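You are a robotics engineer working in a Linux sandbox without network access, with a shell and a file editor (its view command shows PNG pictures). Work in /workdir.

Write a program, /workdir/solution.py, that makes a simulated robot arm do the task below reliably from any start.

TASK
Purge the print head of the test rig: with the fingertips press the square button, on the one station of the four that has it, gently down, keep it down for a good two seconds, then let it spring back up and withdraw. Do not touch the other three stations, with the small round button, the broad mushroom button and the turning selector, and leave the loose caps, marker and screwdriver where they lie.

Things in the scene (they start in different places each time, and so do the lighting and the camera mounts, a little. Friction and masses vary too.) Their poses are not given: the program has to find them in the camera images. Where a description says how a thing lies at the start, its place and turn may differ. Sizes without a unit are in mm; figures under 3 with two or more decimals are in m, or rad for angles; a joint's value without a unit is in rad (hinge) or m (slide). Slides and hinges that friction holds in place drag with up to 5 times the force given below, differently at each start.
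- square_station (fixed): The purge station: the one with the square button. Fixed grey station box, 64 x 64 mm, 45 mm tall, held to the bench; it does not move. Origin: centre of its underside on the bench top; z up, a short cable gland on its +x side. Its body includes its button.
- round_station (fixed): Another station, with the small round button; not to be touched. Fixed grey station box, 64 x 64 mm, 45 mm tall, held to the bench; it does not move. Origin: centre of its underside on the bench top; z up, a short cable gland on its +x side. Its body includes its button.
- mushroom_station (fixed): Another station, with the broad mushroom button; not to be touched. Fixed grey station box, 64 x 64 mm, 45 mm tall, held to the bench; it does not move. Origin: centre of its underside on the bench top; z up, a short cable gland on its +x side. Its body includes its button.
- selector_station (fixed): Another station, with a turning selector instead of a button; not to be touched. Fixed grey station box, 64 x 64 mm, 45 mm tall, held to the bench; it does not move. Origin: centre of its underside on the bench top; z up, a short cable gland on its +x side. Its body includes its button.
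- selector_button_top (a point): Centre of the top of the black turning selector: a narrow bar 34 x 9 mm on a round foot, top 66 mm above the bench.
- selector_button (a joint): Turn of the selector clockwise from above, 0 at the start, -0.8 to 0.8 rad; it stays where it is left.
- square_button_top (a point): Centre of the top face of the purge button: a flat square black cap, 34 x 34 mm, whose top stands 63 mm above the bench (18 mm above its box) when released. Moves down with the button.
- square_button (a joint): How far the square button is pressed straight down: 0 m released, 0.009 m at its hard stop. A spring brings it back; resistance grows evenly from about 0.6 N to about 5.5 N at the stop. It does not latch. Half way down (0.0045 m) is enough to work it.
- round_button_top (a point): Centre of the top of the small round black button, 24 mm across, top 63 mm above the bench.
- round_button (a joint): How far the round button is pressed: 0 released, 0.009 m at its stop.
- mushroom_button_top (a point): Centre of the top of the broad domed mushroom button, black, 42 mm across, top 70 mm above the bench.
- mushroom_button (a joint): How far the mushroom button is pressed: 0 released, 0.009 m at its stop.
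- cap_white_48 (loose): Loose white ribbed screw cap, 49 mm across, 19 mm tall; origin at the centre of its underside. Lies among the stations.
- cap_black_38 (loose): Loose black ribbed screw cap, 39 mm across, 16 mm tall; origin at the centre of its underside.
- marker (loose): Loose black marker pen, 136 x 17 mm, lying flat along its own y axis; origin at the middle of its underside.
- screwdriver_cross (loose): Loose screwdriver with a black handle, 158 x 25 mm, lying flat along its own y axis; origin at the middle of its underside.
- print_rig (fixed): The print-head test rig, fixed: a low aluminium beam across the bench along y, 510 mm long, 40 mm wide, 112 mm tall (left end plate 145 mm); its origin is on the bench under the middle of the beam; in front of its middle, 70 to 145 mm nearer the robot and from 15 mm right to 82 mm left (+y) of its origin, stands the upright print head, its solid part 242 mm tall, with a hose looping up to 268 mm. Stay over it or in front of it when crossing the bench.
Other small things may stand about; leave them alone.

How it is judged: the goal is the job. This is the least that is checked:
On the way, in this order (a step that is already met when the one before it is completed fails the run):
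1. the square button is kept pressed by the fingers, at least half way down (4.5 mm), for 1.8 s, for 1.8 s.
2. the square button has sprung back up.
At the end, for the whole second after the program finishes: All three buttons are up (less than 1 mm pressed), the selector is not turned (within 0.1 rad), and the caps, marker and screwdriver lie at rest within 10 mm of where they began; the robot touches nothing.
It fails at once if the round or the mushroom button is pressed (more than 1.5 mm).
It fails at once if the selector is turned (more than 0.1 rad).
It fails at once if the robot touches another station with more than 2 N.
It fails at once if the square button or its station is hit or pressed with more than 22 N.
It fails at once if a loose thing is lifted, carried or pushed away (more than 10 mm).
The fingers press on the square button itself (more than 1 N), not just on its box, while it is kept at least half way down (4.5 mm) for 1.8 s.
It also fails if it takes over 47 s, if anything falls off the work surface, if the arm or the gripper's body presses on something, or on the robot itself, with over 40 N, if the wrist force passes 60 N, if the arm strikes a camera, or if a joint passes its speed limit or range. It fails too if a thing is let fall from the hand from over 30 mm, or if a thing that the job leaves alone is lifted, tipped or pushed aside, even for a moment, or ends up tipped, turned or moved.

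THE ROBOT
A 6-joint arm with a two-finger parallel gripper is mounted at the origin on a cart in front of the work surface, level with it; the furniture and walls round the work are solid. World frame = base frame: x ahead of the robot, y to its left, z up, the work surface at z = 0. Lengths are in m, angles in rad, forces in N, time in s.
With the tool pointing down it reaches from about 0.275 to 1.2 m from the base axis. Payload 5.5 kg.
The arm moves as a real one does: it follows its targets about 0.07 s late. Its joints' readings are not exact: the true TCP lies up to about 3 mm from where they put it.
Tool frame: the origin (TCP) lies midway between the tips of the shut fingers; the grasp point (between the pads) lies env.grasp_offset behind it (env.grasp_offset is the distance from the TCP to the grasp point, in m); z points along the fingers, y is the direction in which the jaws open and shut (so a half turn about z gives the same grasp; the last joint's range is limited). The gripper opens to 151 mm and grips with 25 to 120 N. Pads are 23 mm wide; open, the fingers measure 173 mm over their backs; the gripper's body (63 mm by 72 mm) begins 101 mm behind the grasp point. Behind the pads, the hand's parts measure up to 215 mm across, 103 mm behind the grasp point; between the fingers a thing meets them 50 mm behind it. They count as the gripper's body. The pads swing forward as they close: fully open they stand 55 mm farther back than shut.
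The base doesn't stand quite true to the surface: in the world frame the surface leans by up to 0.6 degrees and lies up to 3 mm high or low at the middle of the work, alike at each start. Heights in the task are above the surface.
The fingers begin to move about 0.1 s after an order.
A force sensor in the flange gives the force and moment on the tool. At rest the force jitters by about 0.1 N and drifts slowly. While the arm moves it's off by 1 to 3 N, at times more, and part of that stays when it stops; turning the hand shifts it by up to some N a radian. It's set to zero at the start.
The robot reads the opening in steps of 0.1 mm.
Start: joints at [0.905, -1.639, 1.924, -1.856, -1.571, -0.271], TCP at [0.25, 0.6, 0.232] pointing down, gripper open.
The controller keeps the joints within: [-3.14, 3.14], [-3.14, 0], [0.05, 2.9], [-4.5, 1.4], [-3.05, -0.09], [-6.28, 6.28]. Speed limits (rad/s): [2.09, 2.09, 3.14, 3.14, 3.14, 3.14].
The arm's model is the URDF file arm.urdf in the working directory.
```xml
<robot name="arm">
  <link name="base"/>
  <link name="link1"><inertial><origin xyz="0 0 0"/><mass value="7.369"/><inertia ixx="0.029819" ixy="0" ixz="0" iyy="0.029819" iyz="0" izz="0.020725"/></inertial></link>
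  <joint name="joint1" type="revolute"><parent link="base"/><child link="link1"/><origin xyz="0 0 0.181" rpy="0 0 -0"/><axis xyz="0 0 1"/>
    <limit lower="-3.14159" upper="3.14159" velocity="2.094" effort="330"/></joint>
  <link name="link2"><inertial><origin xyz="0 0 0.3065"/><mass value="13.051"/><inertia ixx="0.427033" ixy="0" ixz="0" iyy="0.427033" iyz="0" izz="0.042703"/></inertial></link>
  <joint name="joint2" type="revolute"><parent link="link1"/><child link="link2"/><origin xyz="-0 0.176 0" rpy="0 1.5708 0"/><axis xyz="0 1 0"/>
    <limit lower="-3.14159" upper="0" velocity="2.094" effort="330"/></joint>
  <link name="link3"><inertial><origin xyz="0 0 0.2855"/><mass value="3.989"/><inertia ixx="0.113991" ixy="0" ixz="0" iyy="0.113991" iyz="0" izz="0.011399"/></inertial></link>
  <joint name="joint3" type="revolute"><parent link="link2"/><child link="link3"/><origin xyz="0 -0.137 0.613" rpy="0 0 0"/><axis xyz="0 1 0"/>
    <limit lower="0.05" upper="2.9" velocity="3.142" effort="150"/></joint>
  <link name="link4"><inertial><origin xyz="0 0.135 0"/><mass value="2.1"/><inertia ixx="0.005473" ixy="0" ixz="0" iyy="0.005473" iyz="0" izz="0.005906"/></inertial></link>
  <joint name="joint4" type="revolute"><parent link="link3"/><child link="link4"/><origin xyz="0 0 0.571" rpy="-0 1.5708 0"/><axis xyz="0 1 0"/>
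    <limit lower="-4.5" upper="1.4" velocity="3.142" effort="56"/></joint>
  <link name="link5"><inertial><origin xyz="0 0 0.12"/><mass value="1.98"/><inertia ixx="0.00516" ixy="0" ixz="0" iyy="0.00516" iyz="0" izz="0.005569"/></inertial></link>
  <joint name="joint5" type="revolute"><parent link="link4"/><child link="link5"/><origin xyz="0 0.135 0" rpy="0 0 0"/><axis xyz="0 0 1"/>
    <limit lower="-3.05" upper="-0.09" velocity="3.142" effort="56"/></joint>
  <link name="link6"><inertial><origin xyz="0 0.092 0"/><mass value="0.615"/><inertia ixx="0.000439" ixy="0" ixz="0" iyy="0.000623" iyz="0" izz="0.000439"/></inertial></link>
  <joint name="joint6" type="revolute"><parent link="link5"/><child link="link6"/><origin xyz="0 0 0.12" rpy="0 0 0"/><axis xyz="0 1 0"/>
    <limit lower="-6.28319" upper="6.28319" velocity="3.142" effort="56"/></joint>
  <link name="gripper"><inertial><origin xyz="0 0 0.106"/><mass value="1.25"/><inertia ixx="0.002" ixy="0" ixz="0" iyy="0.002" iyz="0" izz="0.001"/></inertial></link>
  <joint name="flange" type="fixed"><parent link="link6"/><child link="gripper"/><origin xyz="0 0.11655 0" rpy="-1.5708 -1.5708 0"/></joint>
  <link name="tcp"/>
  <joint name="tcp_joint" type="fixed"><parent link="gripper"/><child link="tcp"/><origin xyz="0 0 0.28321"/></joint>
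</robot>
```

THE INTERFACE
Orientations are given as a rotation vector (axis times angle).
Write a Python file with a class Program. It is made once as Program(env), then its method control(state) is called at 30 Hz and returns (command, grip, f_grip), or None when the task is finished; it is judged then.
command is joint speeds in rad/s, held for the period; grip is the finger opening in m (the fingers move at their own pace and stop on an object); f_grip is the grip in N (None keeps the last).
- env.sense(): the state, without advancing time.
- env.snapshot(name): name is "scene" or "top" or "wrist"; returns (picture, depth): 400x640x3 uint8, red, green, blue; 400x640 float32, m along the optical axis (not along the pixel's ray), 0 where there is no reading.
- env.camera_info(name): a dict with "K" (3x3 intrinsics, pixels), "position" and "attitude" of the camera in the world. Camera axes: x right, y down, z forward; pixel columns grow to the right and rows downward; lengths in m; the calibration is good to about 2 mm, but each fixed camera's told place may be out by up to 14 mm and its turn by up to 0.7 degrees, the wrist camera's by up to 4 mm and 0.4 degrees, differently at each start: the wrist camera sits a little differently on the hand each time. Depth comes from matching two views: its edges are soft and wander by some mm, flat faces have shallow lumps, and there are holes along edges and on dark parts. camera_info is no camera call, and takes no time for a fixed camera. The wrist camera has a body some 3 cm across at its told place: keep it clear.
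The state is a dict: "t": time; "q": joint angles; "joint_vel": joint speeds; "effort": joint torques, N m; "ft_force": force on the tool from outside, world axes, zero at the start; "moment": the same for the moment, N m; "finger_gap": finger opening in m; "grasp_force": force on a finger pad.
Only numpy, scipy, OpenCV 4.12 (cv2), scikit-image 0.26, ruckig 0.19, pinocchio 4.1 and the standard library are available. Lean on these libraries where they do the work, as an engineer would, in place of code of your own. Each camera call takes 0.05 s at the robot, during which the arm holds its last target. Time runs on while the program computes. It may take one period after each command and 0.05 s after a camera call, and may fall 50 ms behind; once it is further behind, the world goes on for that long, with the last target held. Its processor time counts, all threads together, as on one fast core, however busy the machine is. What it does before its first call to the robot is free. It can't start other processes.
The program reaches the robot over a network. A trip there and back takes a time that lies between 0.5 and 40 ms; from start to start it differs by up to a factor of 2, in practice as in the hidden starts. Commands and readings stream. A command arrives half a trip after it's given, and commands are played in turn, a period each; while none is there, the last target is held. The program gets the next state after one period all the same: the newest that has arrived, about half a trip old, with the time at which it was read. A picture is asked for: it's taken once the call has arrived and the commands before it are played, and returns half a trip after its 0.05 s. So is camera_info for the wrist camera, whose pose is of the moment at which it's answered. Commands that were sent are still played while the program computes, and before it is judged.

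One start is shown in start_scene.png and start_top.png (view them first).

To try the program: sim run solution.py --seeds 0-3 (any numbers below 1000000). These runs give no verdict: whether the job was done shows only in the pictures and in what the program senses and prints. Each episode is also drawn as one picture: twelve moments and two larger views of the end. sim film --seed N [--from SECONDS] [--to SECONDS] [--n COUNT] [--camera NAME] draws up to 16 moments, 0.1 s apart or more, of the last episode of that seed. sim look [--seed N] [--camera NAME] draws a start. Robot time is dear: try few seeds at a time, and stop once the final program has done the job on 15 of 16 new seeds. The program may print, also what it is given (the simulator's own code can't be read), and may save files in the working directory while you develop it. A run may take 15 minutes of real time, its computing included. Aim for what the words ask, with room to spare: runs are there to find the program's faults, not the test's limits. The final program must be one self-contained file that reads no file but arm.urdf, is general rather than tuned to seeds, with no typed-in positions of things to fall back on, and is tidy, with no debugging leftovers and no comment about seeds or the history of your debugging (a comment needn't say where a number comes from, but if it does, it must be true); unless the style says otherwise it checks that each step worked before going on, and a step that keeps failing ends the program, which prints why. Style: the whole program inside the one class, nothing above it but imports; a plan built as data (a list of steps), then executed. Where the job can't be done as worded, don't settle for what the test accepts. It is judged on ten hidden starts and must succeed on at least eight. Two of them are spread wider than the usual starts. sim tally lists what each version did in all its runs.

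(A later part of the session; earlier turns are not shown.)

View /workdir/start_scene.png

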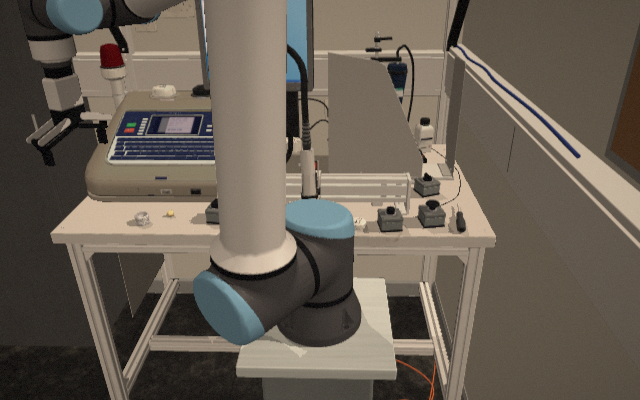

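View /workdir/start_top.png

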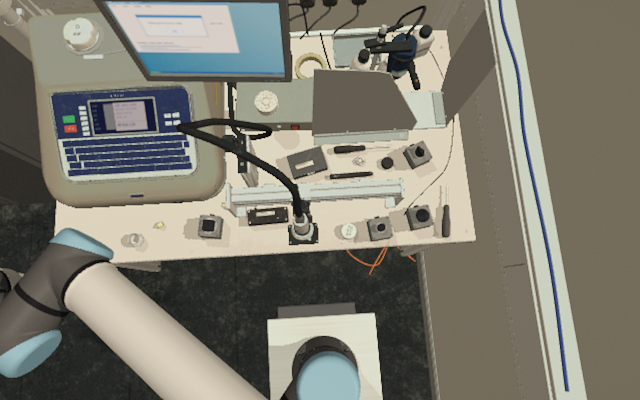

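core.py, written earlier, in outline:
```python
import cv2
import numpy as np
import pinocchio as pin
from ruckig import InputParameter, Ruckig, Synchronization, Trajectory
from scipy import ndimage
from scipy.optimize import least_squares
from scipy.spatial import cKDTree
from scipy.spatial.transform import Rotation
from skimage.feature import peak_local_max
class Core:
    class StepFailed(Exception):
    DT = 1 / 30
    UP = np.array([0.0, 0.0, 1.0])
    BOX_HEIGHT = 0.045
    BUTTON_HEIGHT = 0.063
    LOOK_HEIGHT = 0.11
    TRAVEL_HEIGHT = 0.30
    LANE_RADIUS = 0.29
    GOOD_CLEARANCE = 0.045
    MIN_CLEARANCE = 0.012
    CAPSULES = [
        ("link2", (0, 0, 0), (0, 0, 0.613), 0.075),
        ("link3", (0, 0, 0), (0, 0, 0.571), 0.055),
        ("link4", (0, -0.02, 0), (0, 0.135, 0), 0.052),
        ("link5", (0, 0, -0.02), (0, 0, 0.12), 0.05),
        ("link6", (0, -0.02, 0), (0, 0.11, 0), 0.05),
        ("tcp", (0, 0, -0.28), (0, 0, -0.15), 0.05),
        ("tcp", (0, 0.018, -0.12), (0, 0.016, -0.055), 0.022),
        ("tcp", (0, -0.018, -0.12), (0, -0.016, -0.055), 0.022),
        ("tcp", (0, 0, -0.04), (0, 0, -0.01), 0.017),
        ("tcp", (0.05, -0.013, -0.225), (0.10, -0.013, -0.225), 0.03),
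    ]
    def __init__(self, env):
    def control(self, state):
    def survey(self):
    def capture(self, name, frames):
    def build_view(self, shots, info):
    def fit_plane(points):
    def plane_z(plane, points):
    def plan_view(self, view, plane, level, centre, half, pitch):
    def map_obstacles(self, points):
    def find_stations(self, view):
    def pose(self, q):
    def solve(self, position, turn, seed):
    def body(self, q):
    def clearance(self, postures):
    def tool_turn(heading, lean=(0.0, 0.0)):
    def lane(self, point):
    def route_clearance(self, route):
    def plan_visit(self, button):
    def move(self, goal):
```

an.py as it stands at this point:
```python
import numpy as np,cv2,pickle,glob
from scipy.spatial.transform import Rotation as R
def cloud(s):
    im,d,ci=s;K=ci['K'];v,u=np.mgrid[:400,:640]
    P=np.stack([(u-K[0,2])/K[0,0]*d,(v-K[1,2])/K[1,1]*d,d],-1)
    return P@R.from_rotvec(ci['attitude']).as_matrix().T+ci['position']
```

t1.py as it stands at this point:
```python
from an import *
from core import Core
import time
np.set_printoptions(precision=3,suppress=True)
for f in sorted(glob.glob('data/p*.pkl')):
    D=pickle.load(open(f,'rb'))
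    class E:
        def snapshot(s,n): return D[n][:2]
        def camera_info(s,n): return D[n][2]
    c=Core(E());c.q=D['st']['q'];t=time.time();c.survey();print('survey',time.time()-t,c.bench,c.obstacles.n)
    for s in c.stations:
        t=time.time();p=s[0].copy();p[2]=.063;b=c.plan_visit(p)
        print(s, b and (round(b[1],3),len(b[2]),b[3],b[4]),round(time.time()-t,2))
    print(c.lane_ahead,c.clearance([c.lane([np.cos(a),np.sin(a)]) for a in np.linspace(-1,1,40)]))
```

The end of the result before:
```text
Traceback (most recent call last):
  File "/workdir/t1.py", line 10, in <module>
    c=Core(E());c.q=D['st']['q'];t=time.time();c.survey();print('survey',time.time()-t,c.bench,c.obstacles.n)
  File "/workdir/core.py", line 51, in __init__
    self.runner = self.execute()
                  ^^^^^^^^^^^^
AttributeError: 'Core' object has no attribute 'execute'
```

```bash
cd /workdir; sed -i 's/^from core import Core/from core import Core\nCore.execute=lambda s:None/' t1.py; python3 t1.py
```

```text
survey 0.6561410427093506 [ 0.006 -0.002  0.004] 24093
(array([0.432, 0.412, 0.061]), np.float32(0.026613116), np.float32(0.065948576)) (np.float64(0.045), 3, array([0., 0.]), np.float64(0.0)) 0.62
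(array([ 0.422, -0.1  ,  0.062]), np.float32(0.025754783), np.float32(0.05390837)) (np.float64(0.043), 5, array([0., 0.]), np.float64(0.0)) 0.84
(array([ 0.4  , -0.344,  0.063]), np.float32(0.024923023), np.float32(0.061968833)) (np.float64(0.043), 5, array([0., 0.]), np.float64(0.0)) 1.11
(array([ 0.606, -0.348,  0.064]), np.float32(0.02448448), np.float32(0.04784429)) (np.float64(0.043), 5, array([0., 0.]), np.float64(0.0)) 0.99
(array([ 1.146, -0.396,  0.067]), np.float32(0.022481464), np.float32(0.053110577)) (np.float64(-0.013), 5, array([-0.12,  0.  ]), np.float64(0.0)) 1.39
[-0.644 -2.395  2.215 -1.391 -1.571  2.498] 0.045
survey 0.7642533779144287 [ 0.007  0.002 -0.01 ] 22193
(array([0.412, 0.406, 0.048]), np.float32(0.027044704), np.float32(0.052543536)) (np.float64(0.045), 3, array([0., 0.]), np.float64(0.0)) 0.47
(array([ 0.568, -0.344,  0.048]), np.float32(0.02673666), np.float32(0.065098695)) (np.float64(0.038), 5, array([0., 0.]), np.float64(0.0)) 1.02
(array([0.784, 0.212, 0.05 ]), np.float32(0.026598293), np.float32(0.080663)) (np.float64(-0.046), 5, array([0., 0.]), np.float64(0.0)) 0.89
(array([ 0.404, -0.324,  0.047]), np.float32(0.025902126), np.float32(0.062046904)) (np.float64(0.043), 5, array([0., 0.]), np.float64(0.0)) 0.75
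(array([ 0.412, -0.088,  0.047]), np.float32(0.025597466), np.float32(0.06013645)) (np.float64(0.039), 5, array([0., 0.]), np.float64(0.5235987755982988)) 0.77
(array([0.796, 0.05 , 0.05 ]), np.float32(0.020491961), np.float32(0.08255716)) (np.float64(-0.021), 5, array([-0.  , -0.12]), np.float64(-0.5235987755982988)) 1.18
[-0.644 -2.395  2.215 -1.391 -1.571  2.498] 0.045
survey 0.3515009880065918 [ 0.005 -0.005 -0.001] 23322
(array([ 0.456, -0.336,  0.058]), np.float32(0.026885286), np.float32(0.06686658)) (np.float64(0.043), 5, array([0., 0.]), np.float64(-0.5235987755982988)) 0.98
(array([ 0.436, -0.114,  0.057]), np.float32(0.025955511), np.float32(0.057398185)) (np.float64(0.028), 5, array([0., 0.]), np.float64(0.0)) 0.97
(array([0.408, 0.286, 0.054]), np.float32(0.024633944), np.float32(0.06158764)) (np.float64(0.045), 3, array([0., 0.]), np.float64(-0.5235987755982988)) 0.54
(array([ 0.622, -0.342,  0.059]), np.float32(0.024192004), np.float32(0.0476856)) (np.float64(0.043), 5, array([0., 0.]), np.float64(0.0)) 0.9
(array([ 1.142, -0.412,  0.062]), np.float32(0.020198315), np.float32(0.054178737)) (np.float64(-0.011), 5, array([-0.085,  0.085]), np.float64(0.0)) 0.86
(array([ 1.146, -0.342,  0.062]), np.float32(0.018622259), np.float32(0.060578845)) (np.float64(-0.012), 5, array([-0.12,  0.  ]), np.float64(0.0)) 0.84
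[-0.644 -2.395  2.215 -1.391 -1.571  2.498] 0.045
```

```bash
cd /workdir; cat core.py > probe2.py; cat >> probe2.py <<'E'

import pickle
class Program(Core):
    def capture(self, name, frames):
        shots = [self.env.snapshot(name) for _ in range(frames)]
        info=self.env.camera_info(name)
        self.log.append((name,shots,info,self.q.copy(),self.state['q']))
        return self.build_view(shots, info)
    def execute(self):
        self.log=[];F=[]
        self.survey()
        yield from self.wait(.1)
        print(self.state['t'])
        S=sorted([s[0].copy() for s in self.stations if s[0][0]<.7],key=lambda p:-p[1])
        for p in S:
            p[2]=.063
            b=self.plan_visit(p)
            yield from self.wait(.1)
            print(round(self.state['t'],2),p,b[1],len(b[2]),b[3],b[4])
            for q in b[2]:
                for x in self.move(q):
                    F.append(np.r_[self.state['t'],self.state['ft_force']]);yield x
            yield from self.wait(.35)
            print(round(self.state['t'],2),(self.state['q']-self.q).round(5),self.state['ft_force'].round(2))
            self.capture('wrist',2)
        print('maxF',np.linalg.norm(np.array(F)[:,1:],axis=1).max())
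        import time
        pickle.dump((self.log,S,F),open(f'/workdir/data/v{time.time_ns()}.pkl','wb'))
E
for s in 13 25; do sim run probe2.py --seeds $s; done
```

```text
seed 13: ran (21.52 s, 1.87 s of it while the program computed)
  peaks (forces smoothed over 0.04 s; joint_speed as a share of its limit): {'wrist_N': 2.96, 'joint_speed': 0.7}
  printed:
    0.3917
    0.97 [0.436 0.34  0.063] 0.029325635054080694 5 [0. 0.] 0.0
    6.88 [-0.  0. -0. -0. -0.  0.] [ 4.9  -1.65 -0.06]
    7.61 [ 0.426 -0.182  0.063] 0.043 5 [0. 0.] 0.0
    13.34 [-0.  0.  0. -0.  0.  0.] [ 2.29 -2.44  1.05]
    13.85 [ 0.412 -0.294  0.063] 0.045 3 [0. 0.] 0.0
    16.58 [-0.  0. -0. -0. -0.  0.] [ 1.78 -2.43  0.58]
    17.11 [ 0.624 -0.338  0.063] 0.045 3 [0. 0.] 0.0
    20.04 [-0.  0. -0. -0. -0. -0.] [ 2.13 -2.57  0.37]
    maxF 7.130519197486101
seed 13 drawn, picture: /workdir/pics/film_4_13.png
1 run
seed 25: ran (19.37 s, 1.54 s of it while the program computed)
  peaks (forces smoothed over 0.04 s; joint_speed as a share of its limit): {'wrist_N': 3.46, 'joint_speed': 0.7}
  printed:
    0.5
    0.75 [0.41  0.4   0.063] 0.045 3 [0. 0.] 0.0
    4.58 [-0. -0.  0. -0. -0.  0.] [0.28 0.36 1.29]
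    5.12 [ 0.408 -0.14   0.063] 0.04202676382141741 5 [0. 0.] 0.0
    10.86 [-0.  0.  0.  0. -0. -0.] [-0.1   0.29  0.38]
    11.43 [ 0.604 -0.338  0.063] 0.045 3 [0. 0.] 0.0
    14.46 [ 0.  0. -0. -0. -0. -0.] [-0.02  0.46  0.24]
    15.02 [ 0.386 -0.354  0.063] 0.043189023309100114 3 [0. 0.] 0.0
    17.88 [ 0. -0.  0.  0. -0. -0.] [ 0.02 -0.28  0.85]
    maxF 4.577599188403262
seed 25 drawn, picture: /workdir/pics/film_5_25.png
1 run
```

```bash
cd /workdir; cat > t2.py <<'E'
from an import *
from core import Core
Core.execute=lambda s:None
c=Core(None);rows=[];raw=[]
def hm(h): return cv2.applyColorMap(np.clip((h-.035)/.04*255,0,255).astype('u1'),cv2.COLORMAP_TURBO)
def g3(g): return cv2.cvtColor(np.clip(g*1.4,0,255).astype('u1'),cv2.COLOR_GRAY2BGR)
for f in sorted(glob.glob('data/v*.pkl')):
    log,S,F=pickle.load(open(f,'rb'))
    top=c.build_view(*log[0][1:3]);P=top['points'][top['valid']];P=P[(P[:,0]>.3)&(P[:,0]<.8)&(abs(P[:,2])<.04)];tp=c.fit_plane(P[::10])
    for l,p in zip(log[1:],S):
        v=c.build_view(*l[1:3]);P=v['points'][v['valid']];P=P[(np.linalg.norm(P[:,:2]-p[:2],axis=1)<.15)&(abs(P[:,2])<.02)];pl=c.fit_plane(P[::10]);print(pl,c.plane_z(pl,p))
        _,g,h=c.plan_view(v,pl,.063,p,.06,.0005);_,g2,h2=c.plan_view(top,tp,.063,p,.06,.0005)
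        rows.append(np.vstack([g3(g),hm(h),g3(g2),hm(h2)]));raw.append(cv2.resize(l[1][0][0][...,::-1],(482,301)))
cv2.imwrite('m.png',np.hstack(rows));cv2.imwrite('w.png',np.vstack([np.hstack(raw[i:i+4]) for i in range(0,len(raw),4)]))
E
python3 t2.py
```

View /workdir/m.png

View /workdir/w.png

View /workdir/pics/film_4_13.png

```text
[-0.00677808 -0.00843837  0.00489735] -0.0009269422585512247
[-0.00708139 -0.00206535  0.0046882 ] 0.002047420538629599
[-0.00360248  0.00040607  0.00454797] 0.00294436692260017
[-0.00227357 -0.00146413  0.00479614] 0.0038723006345309165
[-0.00014541 -0.01301344  0.00119116] -0.004073837401430517
[-0.00975892 -0.01074113  0.00129958] -0.0011783014895622684
[-0.00550843 -0.00943765  0.00112186] 0.0009846948604905021
[-0.00845214 -0.00646817  0.00145095] 0.00047815887405147097
```

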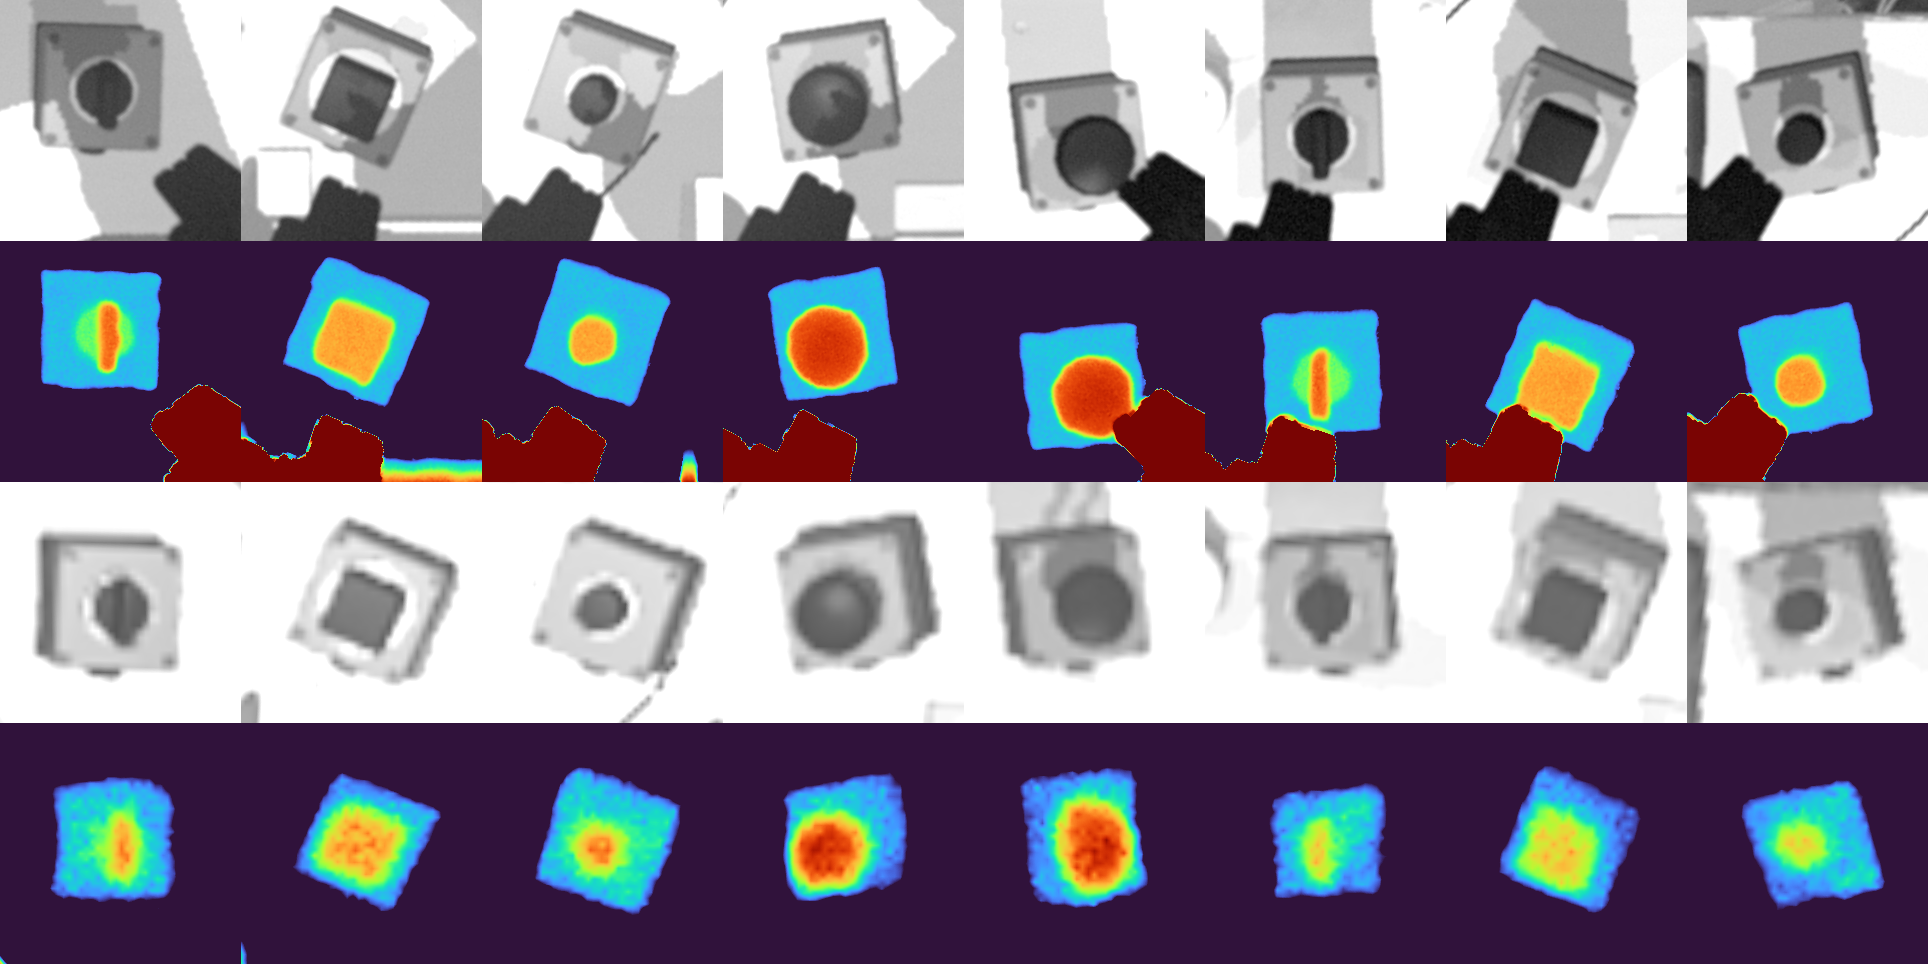

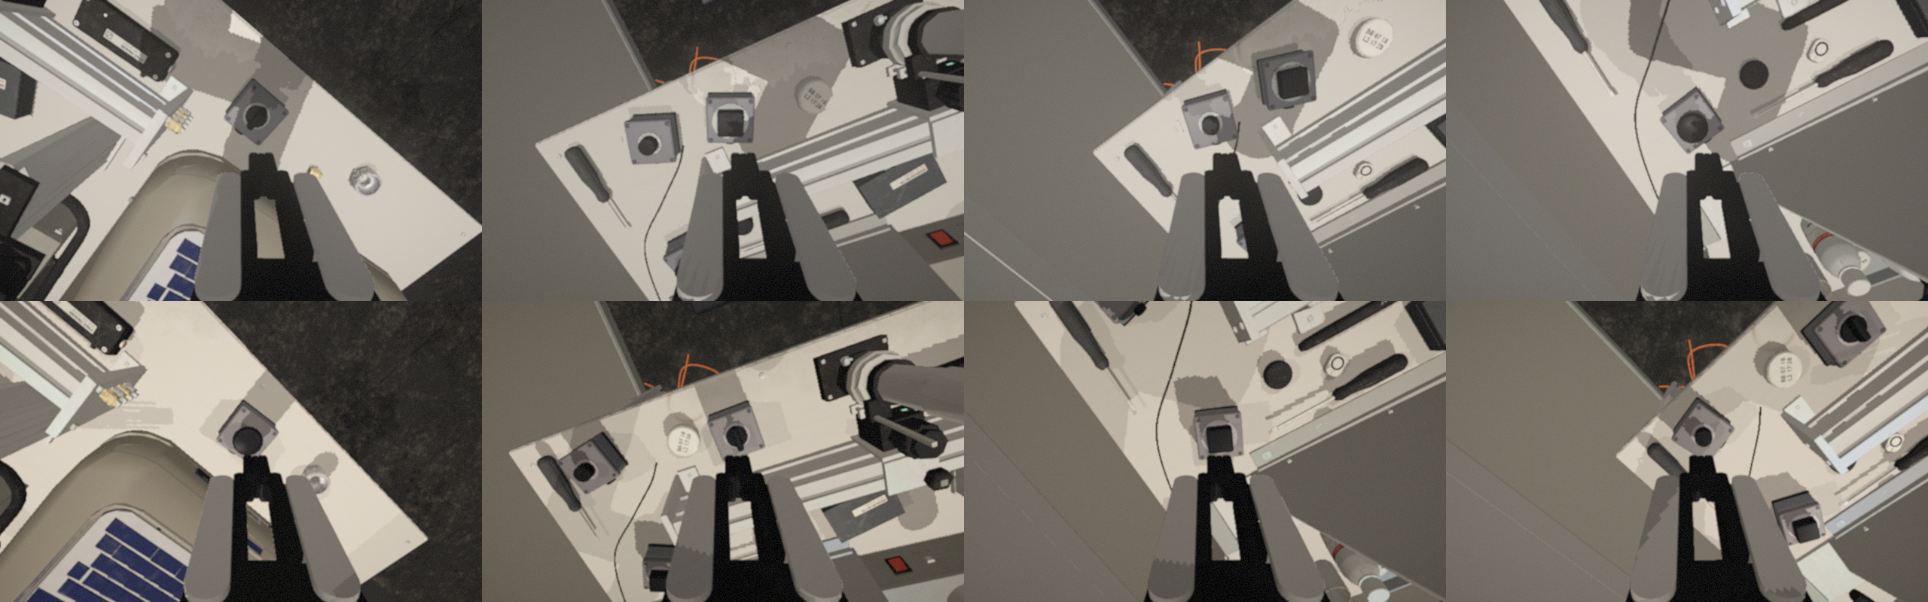

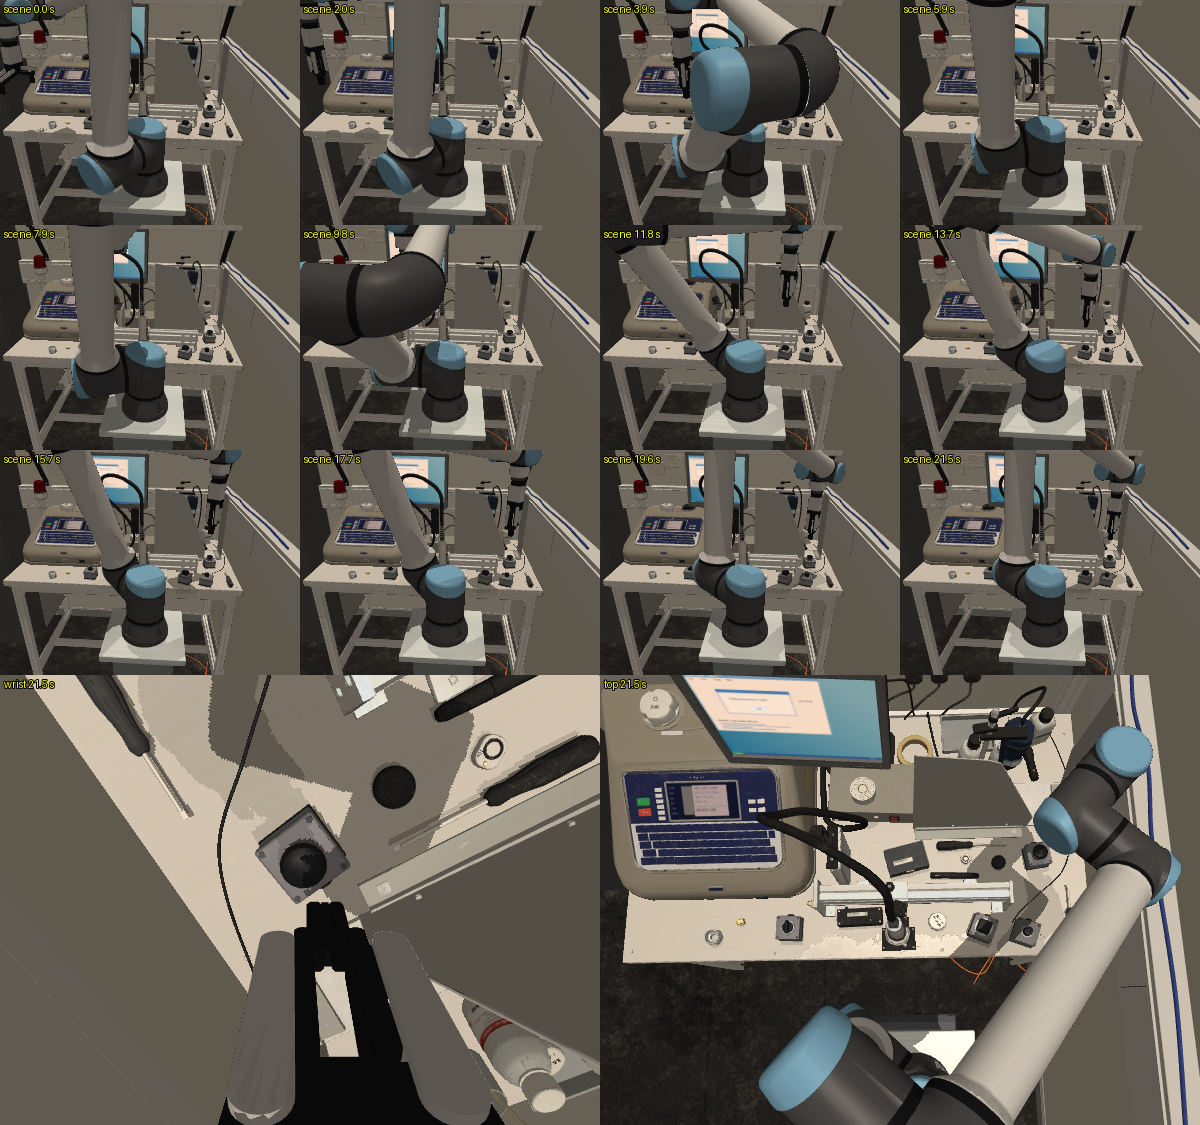

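```bash
cd /workdir; cat > vis.py <<'E'
    def find_stations(self, view):
        pitch = 0.002
        grid, _, height = self.plan_view(view, self.bench, 0.055, (0.6, 0.0), 0.7, pitch)
        box_high = cv2.medianBlur(((height > 0.033) & (height < 0.085)).astype(np.uint8), 5)
        room = cv2.GaussianBlur(cv2.distanceTransform(box_high, cv2.DIST_L2, 5), (0, 0), 2) * pitch
        stations = []
        for i, j in peak_local_max(room, min_distance=20, threshold_abs=0.018):
            distance = np.linalg.norm(grid[..., :2] - grid[i, j, :2], axis=2)
            free = np.mean(abs(height[(distance > 0.048) & (distance < 0.058)]) < 0.025)
            likeness, button = self.square_likeness(view, grid[i, j])
            print(grid[i,j].round(3), round(room[i,j],3), round(free,2), likeness, button.round(3))

    def square_likeness(self, view, centre):
        grid, grey, _ = self.plan_view(view, self.bench, self.BUTTON_HEIGHT, centre, 0.04, 0.001)
        x, y = np.mgrid[-26:27, -26:27]
        radius = np.hypot(x, y)
        window = (radius <= 26).astype(np.float32)

        def match(outside):
            shape = cv2.GaussianBlur(outside.astype(np.float32), (0, 0), 1.5)
            scores = np.nan_to_num(cv2.matchTemplate(grey, shape, cv2.TM_CCOEFF_NORMED, mask=window), posinf=0)
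            _, score, _, (j, i) = cv2.minMaxLoc(scores)
            return score, (i + 26, j + 26)

        square, at = max(match(np.maximum(abs(x * np.cos(a) + y * np.sin(a)), abs(y * np.cos(a) - x * np.sin(a))) > 17)
                         for a in np.radians(np.arange(0, 90, 10)))
        disc = max(match(radius > size)[0] for size in (12, 15, 21))
        return (round(square,2), round(square - disc,3)), grid[at]

    def measure_button(self, view, guess):
        points = view["points"][view["valid"]]
        around = (np.linalg.norm(points[:, :2] - guess[:2], axis=1) < 0.15) & (abs(points[:, 2]) < 0.02)
        bench = self.fit_plane(points[around][::10])
        pitch = 0.001
        grid, _, height = self.plan_view(view, bench, self.BUTTON_HEIGHT, guess, 0.07, pitch)
        raised = ((height > 0.057) & (height < 0.08)).astype(np.uint8)
        raised = cv2.morphologyEx(raised, cv2.MORPH_OPEN, cv2.getStructuringElement(cv2.MORPH_ELLIPSE, (5, 5)))
        for outline in cv2.findContours(raised, cv2.RETR_EXTERNAL, cv2.CHAIN_APPROX_NONE)[0]:
            inside = cv2.drawContours(np.zeros_like(raised), [outline], 0, 1, cv2.FILLED) > 0
            _, sides, _ = cv2.minAreaRect(outline)
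            fill = cv2.contourArea(outline) / np.prod(sides)
            top = np.median(height[inside])
            centre = grid[inside].mean(0)
            print('  blob',np.round(sides,1),round(fill,3),round(top,4),centre.round(4),(centre-guess).round(4), round(cv2.contourArea(outline)/(np.pi*cv2.minEnclosingCircle(outline)[1]**2),2))
            if 29 < min(sides) and max(sides) < 42 and fill > 0.84 and abs(top - self.BUTTON_HEIGHT) < 0.0035:
                return centre
E
cat core.py > core2.py; echo >> core2.py; echo "class V(Core):" >> core2.py; cat vis.py >> core2.py
cat > t3.py <<'E'
from an import *
from core2 import V
V.execute=lambda s:None
for f in sorted(glob.glob('data/[pv]*.pkl')):
    D=pickle.load(open(f,'rb'));print(f)
    c=V(None)
    if 'data/p' in f: c.capture=lambda *a:c.build_view([D['top'][:2]],D['top'][2]);c.q=D['st']['q']
    else: c.capture=lambda *a:c.build_view(*D[0][0][1:3]);c.q=D[0][0][3]
    c.survey()
    if 'data/v' in f:
        for l,p in zip(D[0][1:],D[1]): print(c.measure_button(c.build_view(*l[1:3]),p))
E
python3 t3.py
cat core2.py > probe3.py; cat >> probe3.py <<'E'

import pickle,time
class Program(V):
    LOOK_HEIGHT=.16
    def execute(self):
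        view=self.capture('top',3)
        self.capture0=self.capture; self.capture=lambda *a:view
        self.find_stations=lambda v:Core.find_stations(self,v)
        self.survey(); self.capture=self.capture0
        S=[self.square_likeness(view,s[0]) for s in self.stations if s[0][0]<.7]
        p=max(S,key=lambda s:s[0][1])[1].copy();p[2]=.063
        b=self.plan_visit(p)
        for q in b[2]: yield from self.move(q)
        yield from self.wait(.35)
        c=self.measure_button(self.capture('wrist',2),p)
        Rm=self.pose(self.q).rotation
        yield from self.move(self.solve(c+[0,0,.015],Rm,self.q))
        L=[]
        def log(): L.append(np.r_[self.state['t'],self.pose(self.state['q']).translation[2]-c[2],self.pose(self.q).translation[2]-c[2],self.state['ft_force']])
        for _ in range(20): log(); yield self.q
        f0=self.state['ft_force'][2];z=.015
        while self.state['ft_force'][2]-f0<8 and z>-.018:
            z-=(.008 if self.state['ft_force'][2]-f0<3 else .003)*self.DT;log();yield self.solve(c+[0,0,z],Rm,self.q)
        for _ in range(20): log(); yield self.q
        for _ in range(15): z+=.004*self.DT;log();yield self.solve(c+[0,0,z],Rm,self.q)
        for _ in range(60): log(); yield self.q
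        while z<.015: z+=.01*self.DT;log();yield self.solve(c+[0,0,z],Rm,self.q)
        for _ in range(20): log(); yield self.q
        np.save(f'/workdir/data/f{time.time_ns()}.npy',L)
E
sim run probe3.py --seeds 20; sim run probe3.py --seeds 0
```

```text
data/p1799215443987106726.pkl
[0.432 0.412 0.061] 0.027 1.0 (0.76, -0.076) [0.436 0.418 0.069]
[ 0.422 -0.1    0.062] 0.026 1.0 (0.78, -0.161) [ 0.421 -0.104  0.07 ]
[ 0.4   -0.344  0.063] 0.025 0.95 (0.92, 0.123) [ 0.403 -0.345  0.071]
[ 0.606 -0.348  0.064] 0.024 1.0 (0.64, -0.291) [ 0.614 -0.357  0.072]
[ 1.146 -0.396  0.068] 0.022 0.64 (-0.02, -0.005) [ 1.132 -0.394  0.076]
data/p1799215444263724368.pkl
[0.412 0.406 0.048] 0.027 1.0 (0.75, -0.186) [0.413 0.411 0.056]
[ 0.568 -0.344  0.048] 0.027 1.0 (0.84, -0.089) [ 0.571 -0.349  0.056]
[0.784 0.212 0.05 ] 0.027 0.09 (0.37, 0.022) [0.787 0.222 0.058]
[ 0.404 -0.324  0.047] 0.026 1.0 (0.93, 0.115) [ 0.406 -0.327  0.055]
[ 0.412 -0.088  0.047] 0.026 1.0 (0.57, -0.4) [ 0.414 -0.087  0.055]
[0.796 0.05  0.05 ] 0.02 0.0 (0.38, -0.081) [0.81  0.037 0.058]
data/p1799215445720243131.pkl
[ 0.456 -0.336  0.058] 0.027 1.0 (0.87, -0.111) [ 0.46  -0.341  0.066]
[ 0.436 -0.114  0.057] 0.026 0.94 (0.68, -0.244) [ 0.439 -0.115  0.065]
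[0.408 0.286 0.054] 0.025 0.99 (0.94, 0.15) [0.41  0.289 0.062]
[ 0.622 -0.342  0.059] 0.024 1.0 (0.63, -0.312) [ 0.627 -0.351  0.067]
[ 1.142 -0.412  0.062] 0.02 0.37 (0.22, 0.017) [ 1.146 -0.412  0.07 ]
[ 1.146 -0.342  0.062] 0.019 0.42 (0.21, -0.102) [ 1.132 -0.329  0.069]
data/v1799215924921469171.pkl
[ 0.412 -0.294  0.056] 0.028 1.0 (0.57, -0.372) [ 0.411 -0.3    0.064]
[0.436 0.34  0.055] 0.027 1.0 (0.73, -0.202) [0.439 0.341 0.063]
[ 0.624 -0.338  0.06 ] 0.026 1.0 (0.78, -0.138) [ 0.629 -0.341  0.068]
[ 0.426 -0.182  0.056] 0.025 1.0 (0.95, 0.139) [ 0.43  -0.181  0.064]
  blob [34. 11.] 0.814 0.0647 [0.4235 0.334  0.0622] [-0.0125 -0.006  -0.0008] 0.33
None
  blob [12. 60.] 0.843 0.0696 [ 0.4875 -0.1417  0.0645] [0.0615 0.0403 0.0015] 0.21
  blob [33.1 34. ] 0.913 0.0628 [ 0.4157 -0.186   0.0651] [-0.0103 -0.004   0.0021] 0.72
[ 0.41568883 -0.18598246  0.06512866]
  blob [ 8. 11.] 0.693 0.0675 [ 0.4711 -0.251   0.0657] [0.0591 0.043  0.0027] 0.58
  blob [22. 21.] 0.813 0.0628 [ 0.4018 -0.2991  0.066 ] [-0.0102 -0.0051  0.003 ] 0.82
None
  blob [40. 38.] 0.802 0.0681 [ 0.6167 -0.346   0.0669] [-0.0073 -0.008   0.0039] 0.91
None
data/v1799215980083077652.pkl
[0.804 0.036 0.043] 0.034 0.0 (0.39, -0.193) [0.81  0.022 0.051]
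[0.41  0.4   0.038] 0.027 1.0 (0.83, -0.086) [0.41  0.404 0.046]
[ 0.604 -0.338  0.047] 0.026 1.0 (0.91, 0.08) [ 0.608 -0.339  0.055]
[ 0.386 -0.354  0.047] 0.025 0.97 (0.66, -0.164) [ 0.385 -0.359  0.055]
[ 0.408 -0.14   0.044] 0.024 1.0 (0.77, -0.137) [ 0.408 -0.142  0.052]
  blob [39.6 40.3] 0.751 0.0688 [0.4275 0.4043 0.0589] [ 0.0175  0.0043 -0.0041] 0.86
None
  blob [33. 10.] 0.788 0.0649 [ 0.42   -0.143   0.0617] [ 0.012  -0.003  -0.0013] 0.3
None
  blob [34.1 34.8] 0.877 0.063 [ 0.6164 -0.3426  0.064 ] [ 0.0124 -0.0046  0.001 ] 0.71
[ 0.61640236 -0.3425822   0.06395962]
  blob [22.8 22.8] 0.79 0.0633 [ 0.3961 -0.3578  0.0634] [ 0.0101 -0.0038  0.0004] 0.86
None
seed 20: ran (21.05 s, 0.83 s of it while the program computed)
  peaks (forces smoothed over 0.04 s; joint_speed as a share of its limit): {'wrist_N': 11.82, 'joint_speed': 0.7}
  printed:
      blob [33. 34.] 0.895 0.0624 [ 0.4046 -0.1257  0.0651] [0.0006 0.0103 0.0021] 0.69
seed 20 drawn, picture: /workdir/pics/film_6_20.png
1 run
seed 0: ran (18.53 s, 1.12 s of it while the program computed)
  peaks (forces smoothed over 0.04 s; joint_speed as a share of its limit): {'wrist_N': 12.7, 'joint_speed': 0.7}
  printed:
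      blob [ 7. 21.] 0.772 0.0684 [0.4771 0.2543 0.0626] [ 0.0671 -0.0347 -0.0004] 0.3
      blob [10.  8.] 0.769 0.0675 [0.465  0.2411 0.0628] [ 0.055  -0.0479 -0.0002] 0.69
      blob [34.  33.6] 0.905 0.0627 [0.4009 0.2886 0.0621] [-0.0091 -0.0004 -0.0009] 0.73
seed 0 drawn, picture: /workdir/pics/film_7_0.png
1 run
```

```bash
cd /workdir; python3 -c "
import numpy as np,glob
np.set_printoptions(precision=2,suppress=True,linewidth=150)
for f in sorted(glob.glob('data/f*.npy')):
  L=np.load(f);L[:,1:3]*=1000;print(f);print(L[::3])
"
```

```text
data/f1799216111930984411.npy
[[  8.42  14.82  15.    -3.51  -5.99  -0.07]
 [  8.52  14.88  15.    -3.31  -6.05   0.29]
 [  8.62  14.98  15.    -3.18  -6.17   0.2 ]
 [  8.72  15.    15.    -3.29  -5.66   0.39]
 [  8.82  15.    15.    -3.22  -5.98   0.33]
 [  8.92  15.    15.    -3.5   -6.04   0.13]
 [  9.02  15.    15.    -3.27  -6.11   0.23]
 [  9.12  14.99  14.73  -3.08  -6.01   0.59]
 [  9.22  14.47  13.93  -3.47  -5.61   0.3 ]
 [  9.32  13.65  13.13  -3.47  -5.66   0.33]
 [  9.42  12.84  12.33  -3.22  -6.09   0.86]
 [  9.52  12.04  11.53  -3.3   -5.45   0.97]
 [  9.62  11.24  10.73  -3.21  -5.87   0.73]
 [  9.72  10.44   9.93  -3.02  -5.84   0.75]
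 [  9.82   9.64   9.13  -3.45  -5.83   0.84]
 [  9.92   8.84   8.33  -3.24  -5.8    1.  ]
 [ 10.02   8.04   7.53  -3.43  -5.79   0.57]
 [ 10.12   7.24   6.73  -3.48  -6.05   0.49]
 [ 10.22   6.44   5.93  -3.24  -5.51   0.36]
 [ 10.32   5.64   5.13  -3.33  -5.78   0.45]
 [ 10.42   4.84   4.33  -3.63  -5.67   0.96]
 [ 10.52   4.04   3.53  -3.45  -5.87   0.28]
 [ 10.62   3.24   2.73  -3.49  -5.76   0.27]
 [ 10.72   2.44   1.93  -3.36  -5.72   0.55]
 [ 10.82   1.64   1.13  -3.65  -5.94   0.45]
 [ 10.92   0.84   0.33  -3.88  -5.54   0.53]
 [ 11.02   0.04  -0.47  -3.65  -5.59   0.46]
 [ 11.12  -0.76  -1.27  -3.98  -6.26   0.67]
 [ 11.22  -1.56  -2.07  -4.21  -5.97   1.04]
 [ 11.32  -2.34  -2.87  -4.38  -6.02   1.96]
 [ 11.42  -3.12  -3.67  -4.03  -5.87   1.9 ]
 [ 11.52  -3.91  -4.47  -4.28  -5.53   2.47]
 [ 11.62  -4.69  -5.27  -4.39  -5.46   2.64]
 [ 11.72  -5.48  -6.07  -4.46  -4.8    3.53]
 [ 11.82  -6.09  -6.53  -4.88  -4.83   3.43]
 [ 11.92  -6.54  -6.83  -5.07  -5.2    3.33]
 [ 12.02  -6.84  -7.13  -5.39  -5.35   3.76]
 [ 12.12  -7.14  -7.43  -5.4   -5.29   4.14]
 [ 12.22  -7.43  -7.73  -5.63  -5.22   4.32]
 [ 12.32  -7.73  -8.03  -5.59  -5.51   4.4 ]
 [ 12.42  -8.02  -8.33  -5.76  -5.49   4.07]
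 [ 12.52  -8.32  -8.63  -6.09  -5.07   4.24]
 [ 12.62  -8.61  -8.93  -6.14  -5.08   4.45]
 [ 12.72  -8.91  -9.23  -6.33  -5.29   4.59]
 [ 12.82  -9.2   -9.53  -6.4   -5.     4.87]
 [ 12.92  -9.49  -9.83  -6.08  -5.07   4.99]
 [ 13.02  -9.79 -10.13  -6.33  -5.     4.83]
 [ 13.12 -10.09 -10.43  -6.83  -4.67   5.33]
 [ 13.22 -10.38 -10.73  -6.73  -4.77   5.2 ]
 [ 13.32 -10.68 -11.03  -6.82  -4.43   5.59]
 [ 13.42 -10.97 -11.33  -7.21  -4.37   7.09]
 [ 13.52 -11.14 -11.43  -8.99  -3.01  10.84]
 [ 13.62 -11.14 -11.43  -9.24  -2.81  10.9 ]
 [ 13.72 -11.14 -11.43  -9.15  -2.72  10.82]
 [ 13.82 -11.14 -11.43  -9.09  -2.99  10.79]
 [ 13.92 -11.14 -11.43  -9.11  -2.65  10.71]
 [ 14.02 -11.14 -11.43  -9.1   -2.87  10.82]
 [ 14.12 -11.14 -11.43  -9.05  -3.    10.83]
 [ 14.22 -11.01 -11.03  -7.87  -3.7    7.79]
 [ 14.32 -10.71 -10.63  -6.82  -4.48   5.6 ]
 [ 14.42 -10.33 -10.23  -6.42  -4.3    5.42]
 [ 14.52  -9.93  -9.83  -6.18  -4.35   4.97]
 [ 14.62  -9.54  -9.43  -6.25  -4.84   4.54]
 [ 14.72  -9.29  -9.43  -6.21  -4.51   4.75]
 [ 14.82  -9.29  -9.43  -6.16  -4.8    4.86]
 [ 14.92  -9.29  -9.43  -6.19  -4.52   4.71]
 [ 15.02  -9.29  -9.43  -6.1   -4.44   4.99]
 [ 15.12  -9.29  -9.43  -6.1   -4.62   4.86]
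 [ 15.22  -9.29  -9.43  -5.93  -4.67   4.85]
 [ 15.32  -9.29  -9.43  -6.15  -4.4    4.71]
 [ 15.42  -9.29  -9.43  -6.01  -4.55   4.69]
 [ 15.52  -9.29  -9.43  -6.1   -4.7    4.59]
 [ 15.62  -9.29  -9.43  -6.16  -4.57   4.66]
 [ 15.72  -9.29  -9.43  -6.03  -4.35   4.87]
 [ 15.82  -9.29  -9.43  -6.13  -4.5    4.71]
 [ 15.92  -9.29  -9.43  -6.2   -4.7    4.68]
 [ 16.02  -9.29  -9.43  -6.25  -4.66   4.71]
 [ 16.12  -9.29  -9.43  -6.12  -4.53   4.84]
 [ 16.22  -9.29  -9.43  -5.91  -4.58   4.7 ]
 [ 16.32  -9.29  -9.43  -6.12  -4.46   4.74]
 [ 16.42  -9.29  -9.43  -6.02  -4.82   4.61]
 [ 16.52  -9.29  -9.43  -6.08  -4.62   4.69]
 [ 16.62  -9.29  -9.43  -6.03  -4.54   4.73]
 [ 16.72  -8.93  -8.43  -5.57  -4.53   4.18]
 [ 16.82  -7.98  -7.43  -5.54  -4.89   3.59]
 [ 16.92  -6.99  -6.43  -5.29  -5.16   3.03]
 [ 17.02  -6.    -5.43  -4.88  -5.18   2.35]
 [ 17.12  -5.02  -4.43  -4.66  -5.25   1.73]
 [ 17.22  -4.04  -3.43  -4.49  -5.52   1.53]
 [ 17.32  -3.06  -2.43  -4.16  -5.49   0.84]
 [ 17.42  -2.07  -1.43  -3.66  -5.76  -0.15]
 [ 17.52  -1.07  -0.43  -3.82  -5.77  -0.58]
 [ 17.62  -0.07   0.57  -3.32  -5.69  -0.13]
 [ 17.72   0.93   1.57  -3.39  -5.79  -0.16]
 [ 17.82   1.93   2.57  -3.38  -5.69  -0.11]
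 [ 17.92   2.93   3.57  -3.37  -5.88  -0.29]
 [ 18.02   3.93   4.57  -3.85  -5.91  -0.31]
 [ 18.12   4.93   5.57  -3.55  -5.81  -0.24]
 [ 18.22   5.93   6.57  -3.55  -5.88   0.01]
 [ 18.32   6.93   7.57  -3.61  -5.91  -0.  ]
 [ 18.42   7.93   8.57  -3.78  -5.63  -0.44]
 [ 18.52   8.93   9.57  -3.51  -5.78   0.09]
 [ 18.62   9.93  10.57  -3.38  -5.54   0.06]
 [ 18.72  10.93  11.57  -3.36  -6.1    0.53]
 [ 18.82  11.93  12.57  -3.47  -5.61   0.02]
 [ 18.92  12.93  13.57  -3.07  -5.37  -0.28]
 [ 19.02  13.93  14.57  -3.01  -5.48  -0.46]
 [ 19.12  14.92  15.23  -3.33  -5.3    0.03]
 [ 19.22  15.27  15.23  -2.85  -5.39  -0.1 ]
 [ 19.32  15.24  15.23  -2.99  -5.38  -0.05]
 [ 19.42  15.24  15.23  -2.88  -5.21  -0.2 ]
 [ 19.52  15.23  15.23  -2.98  -5.27  -0.15]
 [ 19.62  15.23  15.23  -3.08  -5.27  -0.01]
 [ 19.72  15.23  15.23  -2.84  -5.05  -0.54]]
data/f1799216156075864144.npy
[[  6.17  14.75  15.    -7.64  -7.69  -0.43]
 [  6.27  14.86  15.    -7.25  -8.14  -0.31]
 [  6.37  14.98  15.    -7.25  -7.84  -0.28]
 [  6.47  15.    15.    -7.3   -7.73  -0.07]
 [  6.57  15.    15.    -7.15  -7.95  -0.41]
 [  6.67  15.    15.    -7.21  -7.92  -0.33]
 [  6.77  15.    15.    -7.15  -7.89  -0.19]
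 [  6.87  14.99  14.73  -7.28  -7.74  -0.19]
 [  6.97  14.47  13.93  -7.51  -7.94  -0.09]
 [  7.07  13.65  13.13  -7.51  -7.9   -0.09]
 [  7.17  12.85  12.33  -7.39  -7.53   0.4 ]
 [  7.27  12.04  11.53  -7.56  -7.47  -0.18]
 [  7.37  11.24  10.73  -7.26  -7.73  -0.11]
 [  7.47  10.44   9.93  -7.11  -8.2   -0.21]
 [  7.57   9.64   9.13  -6.91  -7.8   -0.01]
 [  7.67   8.84   8.33  -6.94  -7.59  -0.46]
 [  7.77   8.05   7.53  -6.81  -7.56  -0.13]
 [  7.87   7.24   6.73  -6.79  -7.68   0.1 ]
 [  7.97   6.44   5.93  -7.1   -7.85  -0.03]
 [  8.07   5.64   5.13  -7.09  -7.59   0.18]
 [  8.17   4.84   4.33  -7.25  -7.71   0.19]
 [  8.27   4.04   3.53  -7.3   -7.67   0.29]
 [  8.37   3.24   2.73  -7.4   -8.3    0.29]
 [  8.47   2.44   1.93  -7.58  -8.03   0.55]
 [  8.57   1.64   1.13  -7.17  -7.82   0.27]
 [  8.67   0.84   0.33  -7.54  -8.23   0.04]
 [  8.77   0.04  -0.47  -7.11  -7.95   0.01]
 [  8.87  -0.76  -1.27  -7.5   -7.79   0.01]
 [  8.97  -1.54  -2.07  -8.07  -8.45   1.26]
 [  9.07  -2.33  -2.87  -8.42  -8.7    1.32]
 [  9.17  -3.12  -3.67  -8.34  -8.49   1.86]
 [  9.27  -3.9   -4.47  -8.32  -8.55   2.71]
 [  9.37  -4.69  -5.27  -8.27  -8.58   2.73]
 [  9.47  -5.42  -5.73  -8.62  -8.91   3.01]
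 [  9.57  -5.82  -6.2   -8.97  -8.94   3.43]
 [  9.67  -6.22  -6.5   -9.39  -9.28   3.59]
 [  9.77  -6.52  -6.8   -9.48  -9.14   3.81]
 [  9.87  -6.81  -7.1   -9.3   -9.3    3.74]
 [  9.97  -7.11  -7.4   -9.64  -9.54   3.99]
 [ 10.07  -7.4   -7.7   -9.47  -9.5    4.47]
 [ 10.17  -7.7   -8.    -9.64  -9.13   4.64]
 [ 10.27  -7.99  -8.3   -9.56  -9.28   4.53]
 [ 10.37  -8.29  -8.6   -9.8   -9.53   5.06]
 [ 10.47  -8.59  -8.9   -9.37  -9.12   5.17]
 [ 10.57  -8.88  -9.2   -9.88  -9.55   5.17]
 [ 10.67  -9.18  -9.5   -9.52  -9.4    5.54]
 [ 10.77  -9.48  -9.8  -10.04  -9.3    5.84]
 [ 10.87  -9.77 -10.1  -10.01  -9.37   5.91]
 [ 10.97 -10.07 -10.4  -10.12  -9.23   6.01]
 [ 11.07 -10.29 -10.6  -12.34 -10.13  10.74]
 [ 11.17 -10.32 -10.6  -13.18 -10.48  11.54]
 [ 11.27 -10.31 -10.6  -12.98 -10.43  11.32]
 [ 11.37 -10.31 -10.6  -13.16 -10.45  11.43]
 [ 11.47 -10.31 -10.6  -13.16 -10.42  11.24]
 [ 11.57 -10.31 -10.6  -12.93 -10.41  11.37]
 [ 11.67 -10.31 -10.6  -13.13 -10.68  11.39]
 [ 11.77 -10.27 -10.33 -12.51 -10.43  10.15]
 [ 11.87 -10.01  -9.93 -10.22  -9.54   5.26]
 [ 11.97  -9.65  -9.53  -9.65  -9.1    4.92]
 [ 12.07  -9.26  -9.13  -9.29  -9.51   4.57]
 [ 12.17  -8.86  -8.73  -9.5   -9.21   4.22]
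 [ 12.27  -8.52  -8.6   -9.81  -9.34   4.2 ]
 [ 12.37  -8.48  -8.6   -9.35  -8.98   4.18]
 [ 12.47  -8.48  -8.6   -9.57  -8.77   4.36]
 [ 12.57  -8.48  -8.6   -9.55  -8.86   4.16]
 [ 12.67  -8.48  -8.6   -9.82  -9.08   4.34]
 [ 12.77  -8.48  -8.6   -9.52  -9.1    4.36]
 [ 12.87  -8.48  -8.6   -9.62  -9.02   4.34]
 [ 12.97  -8.48  -8.6   -9.6   -9.1    4.4 ]
 [ 13.07  -8.48  -8.6   -9.37  -8.87   4.32]
 [ 13.17  -8.48  -8.6   -9.58  -8.75   4.4 ]
 [ 13.27  -8.48  -8.6   -9.56  -8.89   4.3 ]
 [ 13.37  -8.48  -8.6   -9.66  -8.88   4.37]
 [ 13.47  -8.48  -8.6   -9.52  -8.77   4.14]
 [ 13.57  -8.48  -8.6   -9.81  -8.92   4.3 ]
 [ 13.67  -8.48  -8.6   -9.43  -8.86   4.25]
 [ 13.77  -8.48  -8.6   -9.65  -8.85   4.47]
 [ 13.87  -8.48  -8.6   -9.63  -8.96   4.45]
 [ 13.97  -8.48  -8.6   -9.69  -9.07   4.35]
 [ 14.07  -8.48  -8.6   -9.64  -8.91   4.29]
 [ 14.17  -8.48  -8.6   -9.63  -8.77   4.38]
 [ 14.27  -8.36  -7.93  -9.41  -9.07   3.88]
 [ 14.37  -7.5   -6.93  -9.66  -8.82   3.5 ]
 [ 14.47  -6.5   -5.93  -9.13  -9.09   3.09]
 [ 14.57  -5.51  -4.93  -9.08  -9.09   2.55]
 [ 14.67  -4.53  -3.93  -8.69  -8.75   1.71]
 [ 14.77  -3.54  -2.93  -8.3   -8.28   1.13]
 [ 14.87  -2.55  -1.93  -8.33  -8.34   0.28]
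 [ 14.97  -1.56  -0.93  -7.99  -8.24   0.13]
 [ 15.07  -0.57   0.07  -7.55  -7.92  -0.47]
 [ 15.17   0.44   1.07  -8.03  -7.96  -0.38]
 [ 15.27   1.43   2.07  -7.49  -8.2   -0.35]
 [ 15.37   2.43   3.07  -7.53  -8.16  -0.77]
 [ 15.47   3.44   4.07  -7.61  -8.19  -0.73]
 [ 15.57   4.43   5.07  -7.36  -8.37  -0.67]
 [ 15.67   5.43   6.07  -6.9   -8.09  -0.97]
 [ 15.77   6.43   7.07  -6.92  -8.    -0.56]
 [ 15.87   7.43   8.07  -7.39  -7.54  -0.72]
 [ 15.97   8.43   9.07  -7.27  -7.38  -0.79]
 [ 16.07   9.43  10.07  -7.19  -7.84  -0.78]
 [ 16.17  10.44  11.07  -7.43  -7.75  -0.63]
 [ 16.27  11.43  12.07  -7.43  -8.11  -0.23]
 [ 16.37  12.44  13.07  -7.8   -8.13  -0.26]
 [ 16.47  13.43  14.07  -7.68  -7.92  -0.48]
 [ 16.57  14.43  15.07  -7.15  -7.53  -0.59]
 [ 16.67  15.1   15.07  -7.42  -7.55  -0.47]
 [ 16.77  15.09  15.07  -7.59  -7.76  -0.81]
 [ 16.87  15.07  15.07  -7.43  -7.5   -0.86]
 [ 16.97  15.07  15.07  -7.55  -7.72  -0.86]
 [ 17.07  15.07  15.07  -7.42  -7.73  -0.91]
 [ 17.17  15.07  15.07  -7.46  -7.7   -0.61]]
```

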